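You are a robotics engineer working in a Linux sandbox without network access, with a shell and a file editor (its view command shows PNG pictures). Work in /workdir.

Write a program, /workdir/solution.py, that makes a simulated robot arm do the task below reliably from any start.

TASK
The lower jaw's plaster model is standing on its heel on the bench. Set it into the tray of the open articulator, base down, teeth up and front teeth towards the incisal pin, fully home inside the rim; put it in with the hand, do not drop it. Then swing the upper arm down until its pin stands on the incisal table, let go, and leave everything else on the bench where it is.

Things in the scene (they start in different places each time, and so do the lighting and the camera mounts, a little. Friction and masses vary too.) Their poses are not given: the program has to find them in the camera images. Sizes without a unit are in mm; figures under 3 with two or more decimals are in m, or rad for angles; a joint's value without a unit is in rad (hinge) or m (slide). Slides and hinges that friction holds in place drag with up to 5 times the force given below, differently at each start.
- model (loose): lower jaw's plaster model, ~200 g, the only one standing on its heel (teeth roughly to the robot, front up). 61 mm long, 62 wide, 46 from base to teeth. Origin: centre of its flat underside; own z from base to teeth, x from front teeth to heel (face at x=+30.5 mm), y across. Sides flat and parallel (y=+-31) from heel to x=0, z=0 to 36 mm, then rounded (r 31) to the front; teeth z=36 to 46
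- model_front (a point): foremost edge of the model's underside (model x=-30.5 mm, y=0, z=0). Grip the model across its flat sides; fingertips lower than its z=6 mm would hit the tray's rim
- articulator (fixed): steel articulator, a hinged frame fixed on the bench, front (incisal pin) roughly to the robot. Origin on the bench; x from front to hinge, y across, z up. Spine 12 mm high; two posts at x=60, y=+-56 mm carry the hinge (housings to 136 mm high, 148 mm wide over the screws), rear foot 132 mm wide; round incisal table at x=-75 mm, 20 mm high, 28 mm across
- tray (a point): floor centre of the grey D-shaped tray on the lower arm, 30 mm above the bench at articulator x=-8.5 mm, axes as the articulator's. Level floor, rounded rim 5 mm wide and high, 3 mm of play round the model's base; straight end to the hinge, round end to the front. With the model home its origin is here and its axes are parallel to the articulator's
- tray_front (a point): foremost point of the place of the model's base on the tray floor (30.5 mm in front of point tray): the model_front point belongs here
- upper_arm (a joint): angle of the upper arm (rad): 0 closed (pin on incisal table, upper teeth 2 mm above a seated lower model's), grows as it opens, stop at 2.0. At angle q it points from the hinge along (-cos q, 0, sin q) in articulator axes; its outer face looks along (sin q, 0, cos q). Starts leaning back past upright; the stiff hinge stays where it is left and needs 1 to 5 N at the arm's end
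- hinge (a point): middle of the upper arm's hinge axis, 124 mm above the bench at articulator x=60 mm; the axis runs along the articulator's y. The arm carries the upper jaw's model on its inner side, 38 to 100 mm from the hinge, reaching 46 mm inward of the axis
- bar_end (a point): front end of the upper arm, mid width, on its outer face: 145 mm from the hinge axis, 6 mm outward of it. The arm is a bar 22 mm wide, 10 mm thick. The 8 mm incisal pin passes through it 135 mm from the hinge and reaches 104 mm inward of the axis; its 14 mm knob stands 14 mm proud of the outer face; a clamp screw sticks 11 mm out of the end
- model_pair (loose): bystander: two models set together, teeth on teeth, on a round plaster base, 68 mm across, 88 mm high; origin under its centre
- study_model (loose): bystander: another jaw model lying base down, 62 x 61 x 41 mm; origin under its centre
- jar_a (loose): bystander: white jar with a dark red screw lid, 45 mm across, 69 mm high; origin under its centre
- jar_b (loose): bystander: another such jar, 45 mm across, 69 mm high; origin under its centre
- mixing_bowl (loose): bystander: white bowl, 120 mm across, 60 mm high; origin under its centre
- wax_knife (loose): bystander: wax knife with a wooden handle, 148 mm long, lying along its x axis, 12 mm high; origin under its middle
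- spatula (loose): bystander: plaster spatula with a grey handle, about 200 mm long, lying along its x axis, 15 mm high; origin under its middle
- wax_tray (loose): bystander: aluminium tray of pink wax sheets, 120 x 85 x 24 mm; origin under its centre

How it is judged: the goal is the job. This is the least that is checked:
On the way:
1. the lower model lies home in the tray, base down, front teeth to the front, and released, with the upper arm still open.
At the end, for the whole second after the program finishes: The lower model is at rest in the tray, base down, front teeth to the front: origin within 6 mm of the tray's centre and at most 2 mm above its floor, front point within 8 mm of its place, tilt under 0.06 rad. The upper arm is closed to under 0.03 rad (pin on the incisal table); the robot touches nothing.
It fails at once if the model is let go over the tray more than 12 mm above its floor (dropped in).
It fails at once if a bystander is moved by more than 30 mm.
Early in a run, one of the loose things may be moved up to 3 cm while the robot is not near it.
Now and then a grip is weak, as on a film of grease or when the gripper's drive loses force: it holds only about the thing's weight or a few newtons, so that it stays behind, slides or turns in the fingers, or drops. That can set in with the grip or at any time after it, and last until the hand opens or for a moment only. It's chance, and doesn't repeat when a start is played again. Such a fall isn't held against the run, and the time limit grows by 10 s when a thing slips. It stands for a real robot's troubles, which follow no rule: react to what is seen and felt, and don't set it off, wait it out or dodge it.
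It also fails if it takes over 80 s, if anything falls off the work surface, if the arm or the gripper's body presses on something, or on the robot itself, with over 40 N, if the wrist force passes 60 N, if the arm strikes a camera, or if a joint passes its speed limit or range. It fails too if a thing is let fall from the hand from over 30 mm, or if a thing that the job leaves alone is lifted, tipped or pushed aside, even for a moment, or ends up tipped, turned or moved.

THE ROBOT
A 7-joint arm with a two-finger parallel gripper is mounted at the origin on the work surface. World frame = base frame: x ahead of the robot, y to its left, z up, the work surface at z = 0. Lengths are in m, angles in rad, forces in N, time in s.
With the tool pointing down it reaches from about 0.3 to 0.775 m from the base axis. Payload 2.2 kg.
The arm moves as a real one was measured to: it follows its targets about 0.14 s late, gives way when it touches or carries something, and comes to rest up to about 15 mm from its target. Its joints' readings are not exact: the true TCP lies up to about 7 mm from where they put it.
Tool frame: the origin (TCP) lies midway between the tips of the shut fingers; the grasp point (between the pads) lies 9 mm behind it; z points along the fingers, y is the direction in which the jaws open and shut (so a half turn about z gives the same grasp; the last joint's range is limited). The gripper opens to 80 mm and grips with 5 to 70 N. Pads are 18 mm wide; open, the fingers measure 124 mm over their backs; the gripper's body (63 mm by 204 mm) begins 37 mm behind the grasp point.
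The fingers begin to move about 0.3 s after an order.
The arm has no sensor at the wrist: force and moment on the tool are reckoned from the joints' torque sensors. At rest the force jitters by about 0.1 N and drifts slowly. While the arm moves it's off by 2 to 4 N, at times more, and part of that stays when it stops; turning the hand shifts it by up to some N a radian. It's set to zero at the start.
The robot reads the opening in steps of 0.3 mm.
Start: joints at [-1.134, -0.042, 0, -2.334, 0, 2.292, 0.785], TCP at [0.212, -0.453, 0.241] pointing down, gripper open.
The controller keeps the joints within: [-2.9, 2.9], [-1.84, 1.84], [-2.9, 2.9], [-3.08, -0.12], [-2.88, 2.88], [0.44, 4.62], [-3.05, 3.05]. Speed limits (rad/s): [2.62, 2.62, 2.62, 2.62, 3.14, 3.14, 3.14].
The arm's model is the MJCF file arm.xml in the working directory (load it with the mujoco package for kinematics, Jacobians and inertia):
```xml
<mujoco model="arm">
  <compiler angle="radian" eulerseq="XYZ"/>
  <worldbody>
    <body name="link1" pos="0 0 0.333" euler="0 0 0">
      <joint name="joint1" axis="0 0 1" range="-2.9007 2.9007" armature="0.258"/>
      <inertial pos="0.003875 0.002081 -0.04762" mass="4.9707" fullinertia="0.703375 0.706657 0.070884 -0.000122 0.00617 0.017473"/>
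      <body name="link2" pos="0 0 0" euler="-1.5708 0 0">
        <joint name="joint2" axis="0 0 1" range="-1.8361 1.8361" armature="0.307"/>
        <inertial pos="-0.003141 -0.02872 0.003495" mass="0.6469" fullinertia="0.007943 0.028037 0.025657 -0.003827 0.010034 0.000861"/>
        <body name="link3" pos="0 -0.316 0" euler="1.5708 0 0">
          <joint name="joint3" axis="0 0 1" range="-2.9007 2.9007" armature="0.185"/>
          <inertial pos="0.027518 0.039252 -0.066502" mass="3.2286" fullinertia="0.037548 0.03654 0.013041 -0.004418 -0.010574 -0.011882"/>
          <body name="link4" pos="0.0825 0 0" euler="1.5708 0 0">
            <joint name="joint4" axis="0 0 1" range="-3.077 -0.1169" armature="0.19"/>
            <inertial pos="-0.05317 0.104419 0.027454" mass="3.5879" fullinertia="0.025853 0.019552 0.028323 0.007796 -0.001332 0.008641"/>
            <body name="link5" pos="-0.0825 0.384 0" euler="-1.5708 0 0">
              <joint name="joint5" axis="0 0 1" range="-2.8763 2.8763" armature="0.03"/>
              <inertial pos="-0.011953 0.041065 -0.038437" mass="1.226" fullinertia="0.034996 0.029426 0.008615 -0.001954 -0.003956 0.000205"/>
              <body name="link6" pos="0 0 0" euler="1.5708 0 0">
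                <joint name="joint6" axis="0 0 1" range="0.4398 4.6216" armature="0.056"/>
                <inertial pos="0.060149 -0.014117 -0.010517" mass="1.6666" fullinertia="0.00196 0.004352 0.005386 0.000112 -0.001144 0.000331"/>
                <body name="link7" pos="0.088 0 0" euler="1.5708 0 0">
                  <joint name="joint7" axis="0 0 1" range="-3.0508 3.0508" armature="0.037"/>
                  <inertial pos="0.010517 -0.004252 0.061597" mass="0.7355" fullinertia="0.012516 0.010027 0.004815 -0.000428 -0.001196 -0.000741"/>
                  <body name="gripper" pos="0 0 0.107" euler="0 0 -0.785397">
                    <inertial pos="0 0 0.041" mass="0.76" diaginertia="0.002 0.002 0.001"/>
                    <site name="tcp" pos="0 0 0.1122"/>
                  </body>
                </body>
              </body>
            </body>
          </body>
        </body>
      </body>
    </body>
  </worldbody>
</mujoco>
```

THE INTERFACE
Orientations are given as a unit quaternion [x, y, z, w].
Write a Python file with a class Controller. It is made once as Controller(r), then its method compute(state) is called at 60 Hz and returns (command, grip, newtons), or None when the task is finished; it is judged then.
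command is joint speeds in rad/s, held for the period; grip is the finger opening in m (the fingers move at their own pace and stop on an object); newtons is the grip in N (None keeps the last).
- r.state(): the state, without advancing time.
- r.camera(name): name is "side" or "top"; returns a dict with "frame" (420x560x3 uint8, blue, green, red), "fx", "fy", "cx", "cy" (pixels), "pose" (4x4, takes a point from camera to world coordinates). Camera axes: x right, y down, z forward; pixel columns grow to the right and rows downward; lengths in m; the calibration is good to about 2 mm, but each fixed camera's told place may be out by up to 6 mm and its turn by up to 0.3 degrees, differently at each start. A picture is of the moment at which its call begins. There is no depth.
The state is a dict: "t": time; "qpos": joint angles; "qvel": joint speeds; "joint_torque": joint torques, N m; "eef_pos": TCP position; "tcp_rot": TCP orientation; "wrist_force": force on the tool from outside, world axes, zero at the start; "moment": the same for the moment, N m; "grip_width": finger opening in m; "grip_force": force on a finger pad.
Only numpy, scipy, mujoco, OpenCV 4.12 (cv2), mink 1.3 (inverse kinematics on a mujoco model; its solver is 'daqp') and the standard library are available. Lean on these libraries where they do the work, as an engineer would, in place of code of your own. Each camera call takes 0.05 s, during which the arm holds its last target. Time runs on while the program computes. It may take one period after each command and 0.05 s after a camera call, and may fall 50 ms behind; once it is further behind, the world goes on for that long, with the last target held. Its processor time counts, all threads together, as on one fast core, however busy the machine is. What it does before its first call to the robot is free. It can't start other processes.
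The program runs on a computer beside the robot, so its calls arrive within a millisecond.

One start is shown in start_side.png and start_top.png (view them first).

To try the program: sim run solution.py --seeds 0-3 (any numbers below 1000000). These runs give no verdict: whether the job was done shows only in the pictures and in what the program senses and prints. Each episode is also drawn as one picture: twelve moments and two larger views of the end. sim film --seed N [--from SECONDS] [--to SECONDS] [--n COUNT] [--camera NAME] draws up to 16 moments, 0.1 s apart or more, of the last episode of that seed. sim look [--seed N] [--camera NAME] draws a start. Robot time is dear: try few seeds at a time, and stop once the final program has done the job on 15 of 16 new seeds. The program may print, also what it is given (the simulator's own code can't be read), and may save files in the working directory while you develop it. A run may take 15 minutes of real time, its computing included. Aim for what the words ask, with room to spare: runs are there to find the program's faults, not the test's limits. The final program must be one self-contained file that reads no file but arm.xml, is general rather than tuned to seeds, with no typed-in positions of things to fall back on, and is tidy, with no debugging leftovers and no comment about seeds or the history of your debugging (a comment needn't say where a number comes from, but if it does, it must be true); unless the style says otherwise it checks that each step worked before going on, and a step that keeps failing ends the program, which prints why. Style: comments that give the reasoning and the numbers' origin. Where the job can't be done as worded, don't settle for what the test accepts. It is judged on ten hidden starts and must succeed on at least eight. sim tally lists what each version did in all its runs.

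View /workdir/start_side.png

View /workdir/start_top.png

```bash
cd /workdir; ls -la; sim --help; nproc; python -V
```

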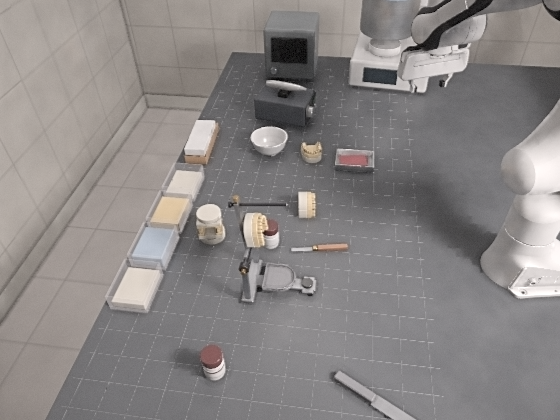

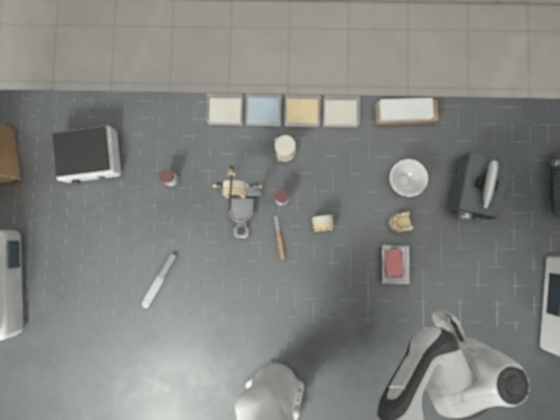

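```text
total 580
drwxr-xr-x  3 agent agent   4096 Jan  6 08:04 .
drwxr-xr-x 23 root  root    4096 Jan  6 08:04 ..
-rw-r--r--  1 agent agent   2534 Jan  1  1970 arm.xml
drwxr-xr-x  2 agent agent   4096 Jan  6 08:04 pics
-rw-r--r--  1 agent agent 313401 Jan  1  1970 start_side.png
-rw-r--r--  1 agent agent 261645 Jan  1  1970 start_top.png
usage: sim [-h] {run,look,film,tally} ...

positional arguments:
  {run,look,film,tally}

options:
  -h, --help            show this help message and exit
4
Python 3.13.15
```

```bash
cd /workdir; for c in run look film tally; do sim $c --help; done; ls pics; python -c "
import cv2
for n,(x,y) in (('side',(200,160)),('top',(190,130))):
    a=cv2.imread(f'start_{n}.png');print(a.shape)
    cv2.imwrite(f'/tmp/{n}.png',cv2.resize(a[y:y+160,x:x+170],None,fx=6,fy=6,interpolation=cv2.INTER_CUBIC))
"; pip list 2>/dev/null
```

View /tmp/side.png

View /tmp/top.png

```text
usage: sim run [-h] [--seeds SEEDS] [--film] program

positional arguments:
  program

options:
  -h, --help     show this help message and exit
  --seeds SEEDS
  --film
usage: sim look [-h] [--seed SEED] [--camera CAMERA]

options:
  -h, --help       show this help message and exit
  --seed SEED
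  --camera CAMERA
usage: sim film [-h] [--seed SEED] [--from START] [--to STOP] [--n N]
                [--camera CAMERA]

options:
  -h, --help       show this help message and exit
  --seed SEED
  --from START
  --to STOP
  --n N
  --camera CAMERA
usage: sim tally [-h] [program]

positional arguments:
  program

options:
  -h, --help  show this help message and exit
(420, 560, 3)
(420, 560, 3)
```

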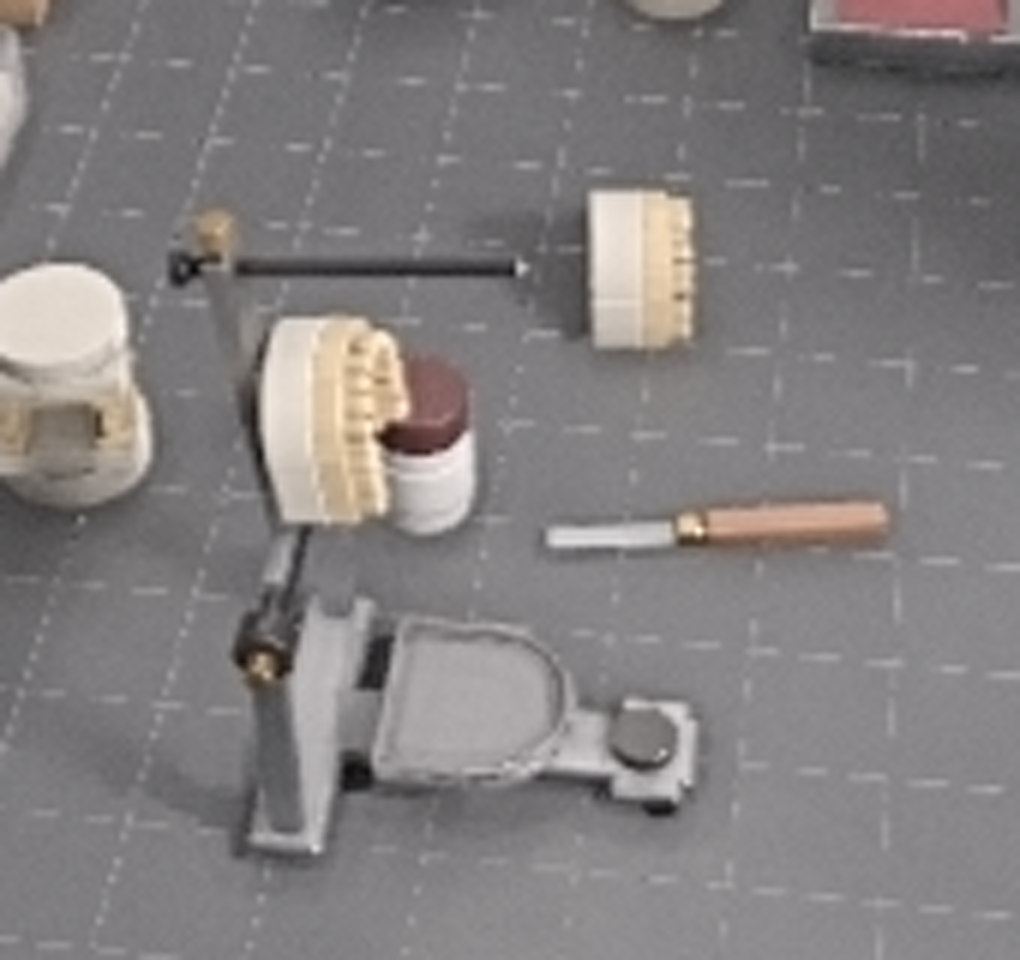

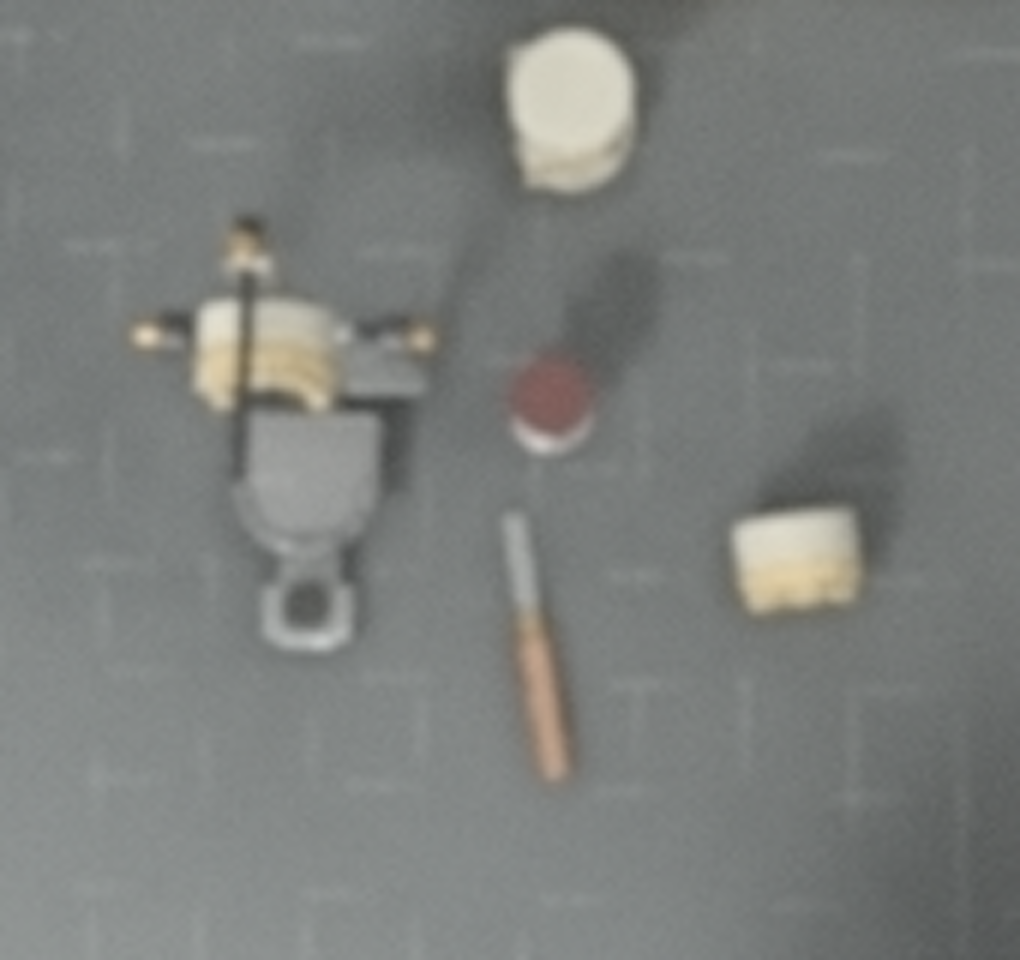

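```bash
cd /workdir; mkdir -p dev data; cat > dev/cap.py <<'E'
import numpy as np, pickle, time, os
class Controller:
    def __init__(s,r):
        d={n:[r.camera(n) for _ in range(3)] for n in ('side','top')}
        d['state']=r.state()
        i=len([f for f in os.listdir('data') if f.startswith('cap')])
        pickle.dump(d,open(f'data/cap{time.time():.3f}.pk','wb'))
        np.set_printoptions(precision=4,suppress=True)
        for n in ('side','top'):
            c=d[n][0]; print(n,c['fx'],c['fy'],c['cx'],c['cy'],np.array(c['pose'])[:3].ravel())
        print(d['state'])
    def compute(s,st): return None
E
time sim run dev/cap.py --seeds 0-1; ls data pics
```

```text
seed 0: ran (1.6 s)
  peaks (forces smoothed over 0.04 s; joint_speed as a share of its limit): {'wrist_N': 0.04, 'joint_speed': 0.0}
  printed:
    side 460.3689682035698 460.3689682035698 285.6972002504595 214.63507648900358 [-0.989  -0.1021  0.1069  0.4333 -0.1478  0.696  -0.7027  0.7973 -0.0027
     -0.7107 -0.7035  0.915 ]
    top 374.0838815685431 374.0838815685431 279.1996947634594 212.0308488919552 [ 0.0111 -0.9973  0.0731  0.4714 -0.9999 -0.011   0.0017 -0.0185 -0.0009
     -0.0731 -0.9973  1.2528]
    {'t': 0.3, 'qpos': array([-1.1341, -0.0407,  0.0001, -2.3339, -0.    ,  2.2923,  0.7854]), 'qvel': array([ 0.0012, -0.0026, -0.0007,  0.0023,  0.0002, -0.0001,  0.002 ]), 'joint_torque': array([ -0.0066, -27.0485,  -0.002 ,  20.8074,   0.4694,   2.288 ,
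            -0.0944]), 'eef_pos': array([ 0.2115, -0.453 ,  0.2408]), 'tcp_rot': array([ 0.8435, -0.5371, -0.0004, -0.0003]), 'wrist_force': array([-0.0609, -0.0606, -0.0182]), 'moment': array([-0.0038, -0.0038,  0.0013]), 'grip_force': 0.0, 'grip_width': 0.08060700000000001}
seed 1: ran (1.6 s)
  peaks (forces smoothed over 0.04 s; joint_speed as a share of its limit): {'wrist_N': 0.04, 'joint_speed': 0.0}
  printed:
    side 460.3689682035698 460.3689682035698 285.6972002504595 214.63507648900358 [-0.9939 -0.0763  0.0798  0.4498 -0.1104  0.6961 -0.7094  0.7947 -0.0015
     -0.7139 -0.7003  0.9108]
    top 374.0838815685431 374.0838815685431 279.1996947634594 212.0308488919552 [ 0.0143 -0.997   0.0759  0.4707 -0.9996 -0.0162 -0.0239  0.0022  0.0251
     -0.0755 -0.9968  1.2347]
    {'t': 0.3, 'qpos': array([-1.1341, -0.0407,  0.0001, -2.3339, -0.    ,  2.2923,  0.7854]), 'qvel': array([-0.0012,  0.0013,  0.0003,  0.0006,  0.0008,  0.0024, -0.0013]), 'joint_torque': array([ -0.0046, -27.0819,  -0.0083,  20.8184,   0.465 ,   2.3148,
            -0.0753]), 'eef_pos': array([ 0.2115, -0.453 ,  0.2408]), 'tcp_rot': array([ 0.8435, -0.5371, -0.0004, -0.0002]), 'wrist_force': array([-0.066 , -0.0004, -0.0066]), 'moment': array([-0.0024, -0.0108,  0.014 ]), 'grip_force': 0.0, 'grip_width': 0.08060700000000001}
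2 run
data:
cap1799222714.293.pk
cap1799222716.356.pk

pics:

real	0m10.773s
user	0m0.070s
sys	0m0.028s
```

```bash
cd /workdir; sim run dev/cap.py --seeds 2-13 | grep -c ran; python -c "
import cv2,pickle,glob,numpy as np
fs=sorted(glob.glob('data/cap*'))
for n,(x,y,w,h) in (('side',(120,100,320,300)),('top',(120,90,320,210))):
    ims=[pickle.load(open(f,'rb'))[n][0]['frame'][y:y+h,x:x+w] for f in fs[:12]]
    a=np.vstack([np.hstack(ims[i*4:i*4+4]) for i in range(3)])
    cv2.imwrite(f'/tmp/{n}.png',cv2.resize(a,None,fx=1.5,fy=1.5,interpolation=cv2.INTER_CUBIC))
"; ls pics; sim tally
```

View /tmp/side.png

View /tmp/top.png

```text
12
version 1, dev/cap.py: 14 runs, on seeds 0-13; peak wrist force 0 N, highest fall 0 mm, largest shift of a thing to be left alone 0 mm
The program as it stands hasn't run.
```

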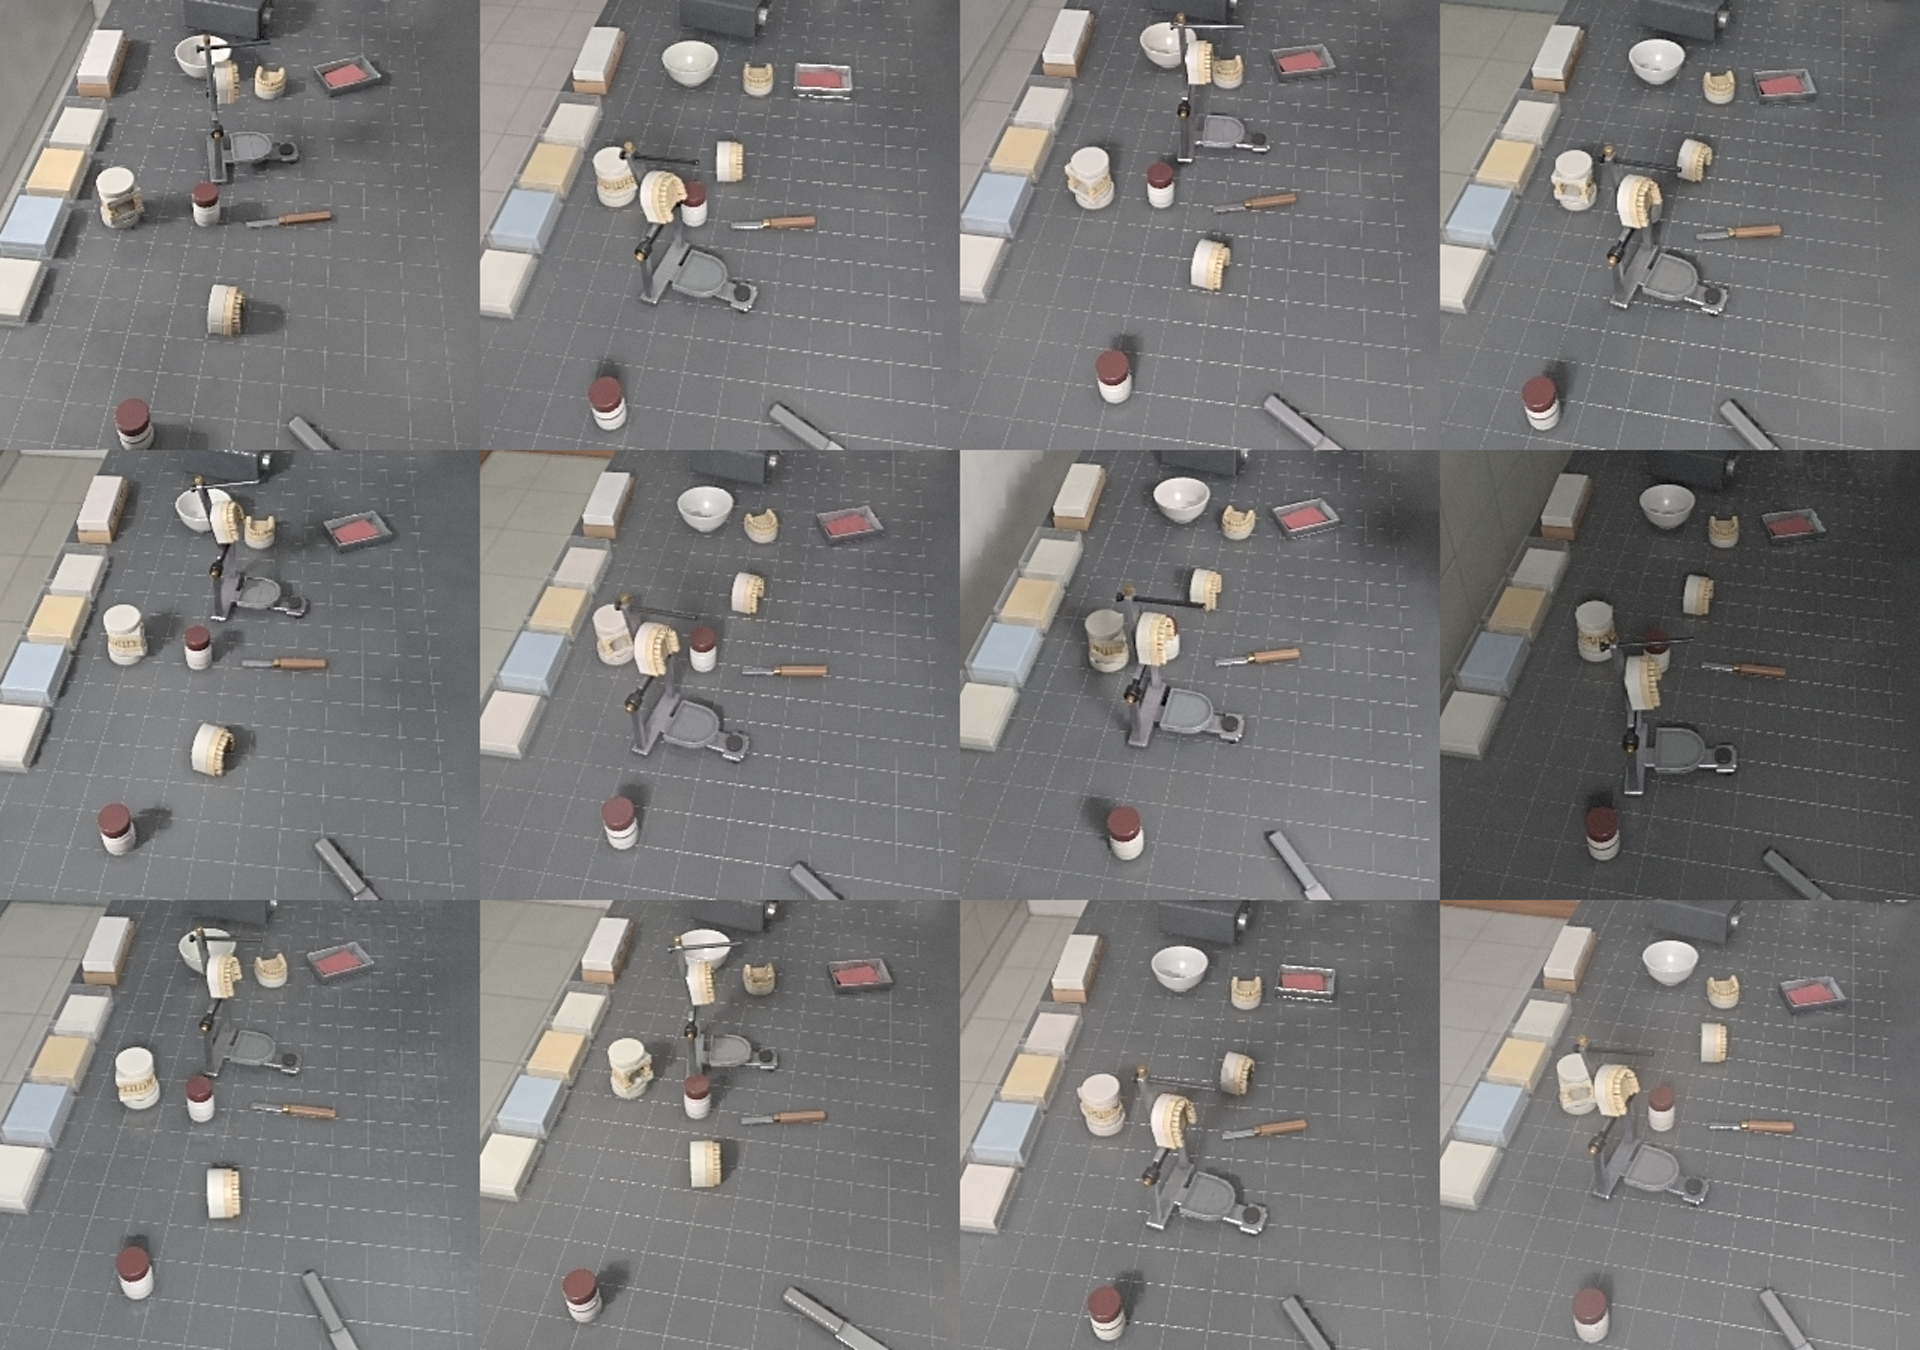

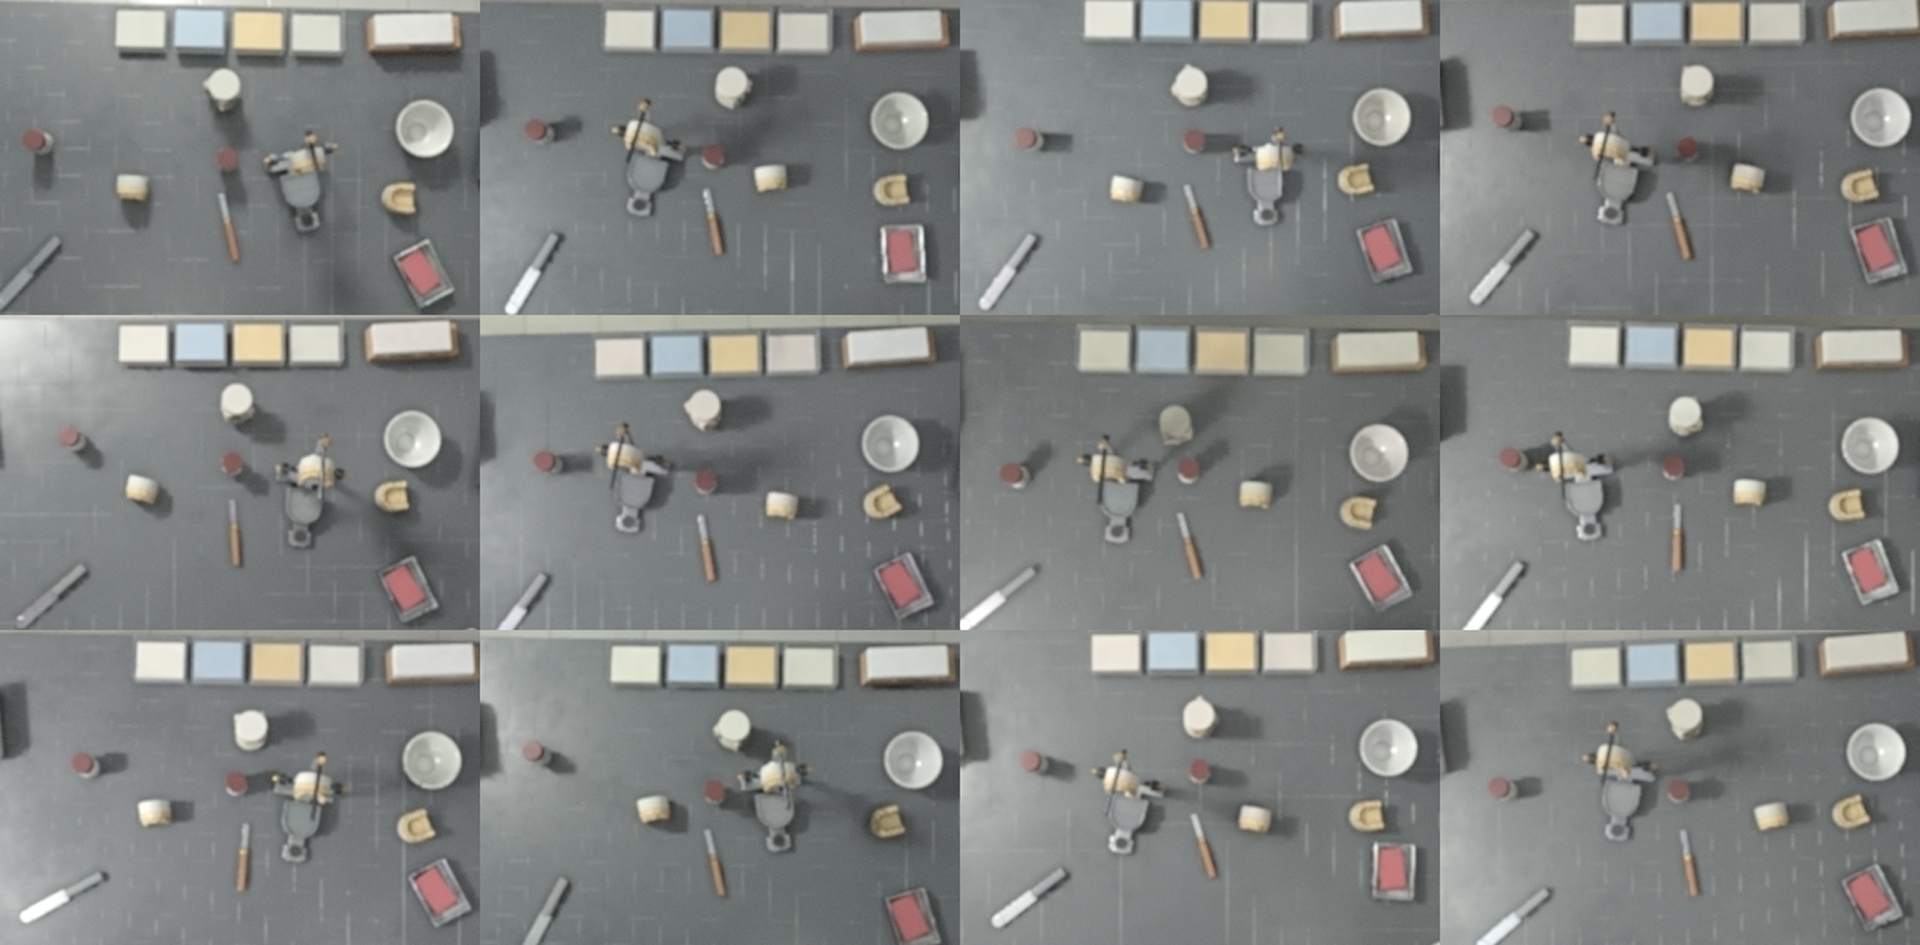

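```bash
cd /workdir; cat > dev/common.py <<'E'
import cv2,pickle,glob,numpy as np
def load():
    out=[]
    for f in sorted(glob.glob('/workdir/data/cap*')):
        d=pickle.load(open(f,'rb')); o={}
        for n in('side','top'):
            c=dict(d[n][0]); c['avg']=np.mean([x['frame'] for x in d[n]],0); o[n]=c
        out.append(o)
    return out
E
python -c "
import sys;sys.path.insert(0,'dev')
from common import *
import mujoco;print(mujoco.__version__, mujoco.mj_multiRay.__doc__)
D=load()
def crop(i,n,x,y,w,h,s): return cv2.resize(D[i][n]['avg'][y:y+h,x:x+w],None,fx=s,fy=s,interpolation=cv2.INTER_LANCZOS4)
a=np.hstack([crop(1,'side',215,185,100,130,7),crop(10,'side',225,200,100,130,7),crop(0,'side',245,110,80,130,7)])
b=np.hstack([crop(0,'side',250,280,40,45,10),crop(4,'side',240,278,40,45,10),crop(2,'side',268,255,40,45,10),crop(9,'side',250,252,40,45,10),crop(0,'side',282,130,36,45,10)])
cv2.imwrite('/tmp/a.png',np.clip(np.vstack([a,b])*1.15,0,255))
d=pickle.load(open(sorted(glob.glob('data/cap*'))[0],'rb'))
for n in('side','top'):print(np.std(d[n][0]['frame'].astype(float)-d[n][1]['frame'])/1.41)
"; MUJOCO_GL=osmesa python -c "import mujoco" 2>&1 | tail -1
```

View /tmp/a.png

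```text
3.10.0 mj_multiRay(m: mujoco._structs.MjModel, d: mujoco._structs.MjData, pnt: typing.Annotated[numpy.typing.NDArray[numpy.float64], "[3, 1]"], vec: typing.Annotated[numpy.typing.NDArray[numpy.float64], "[m, 1]"], geomgroup: typing.Annotated[numpy.typing.NDArray[numpy.uint8], "[6, 1]"] | None, flg_static: bool, bodyexclude: typing.SupportsInt | typing.SupportsIndex, geomid: typing.Annotated[numpy.typing.NDArray[numpy.int32], "[m, 1]", "flags.writeable"], dist: typing.Annotated[numpy.typing.NDArray[numpy.float64], "[m, 1]", "flags.writeable"], normal: typing.Annotated[numpy.typing.NDArray[numpy.float64], "[m, 1]", "flags.writeable"] | None, nray: typing.SupportsInt | typing.SupportsIndex, cutoff: typing.SupportsFloat | typing.SupportsIndex) -> None

Intersect multiple rays emanating from a single point, compute normals if given. Similar semantics to mj_ray, but vec, normal and dist are arrays. Geoms further than cutoff are ignored.

1.8494114295401447
1.4236310879550982
AttributeError: 'NoneType' object has no attribute 'glGetError'
[ WARN:0@1.317] global loadsave.cpp:1063 imwrite_ Unsupported depth image for selected encoder is fallbacked to CV_8U.
```

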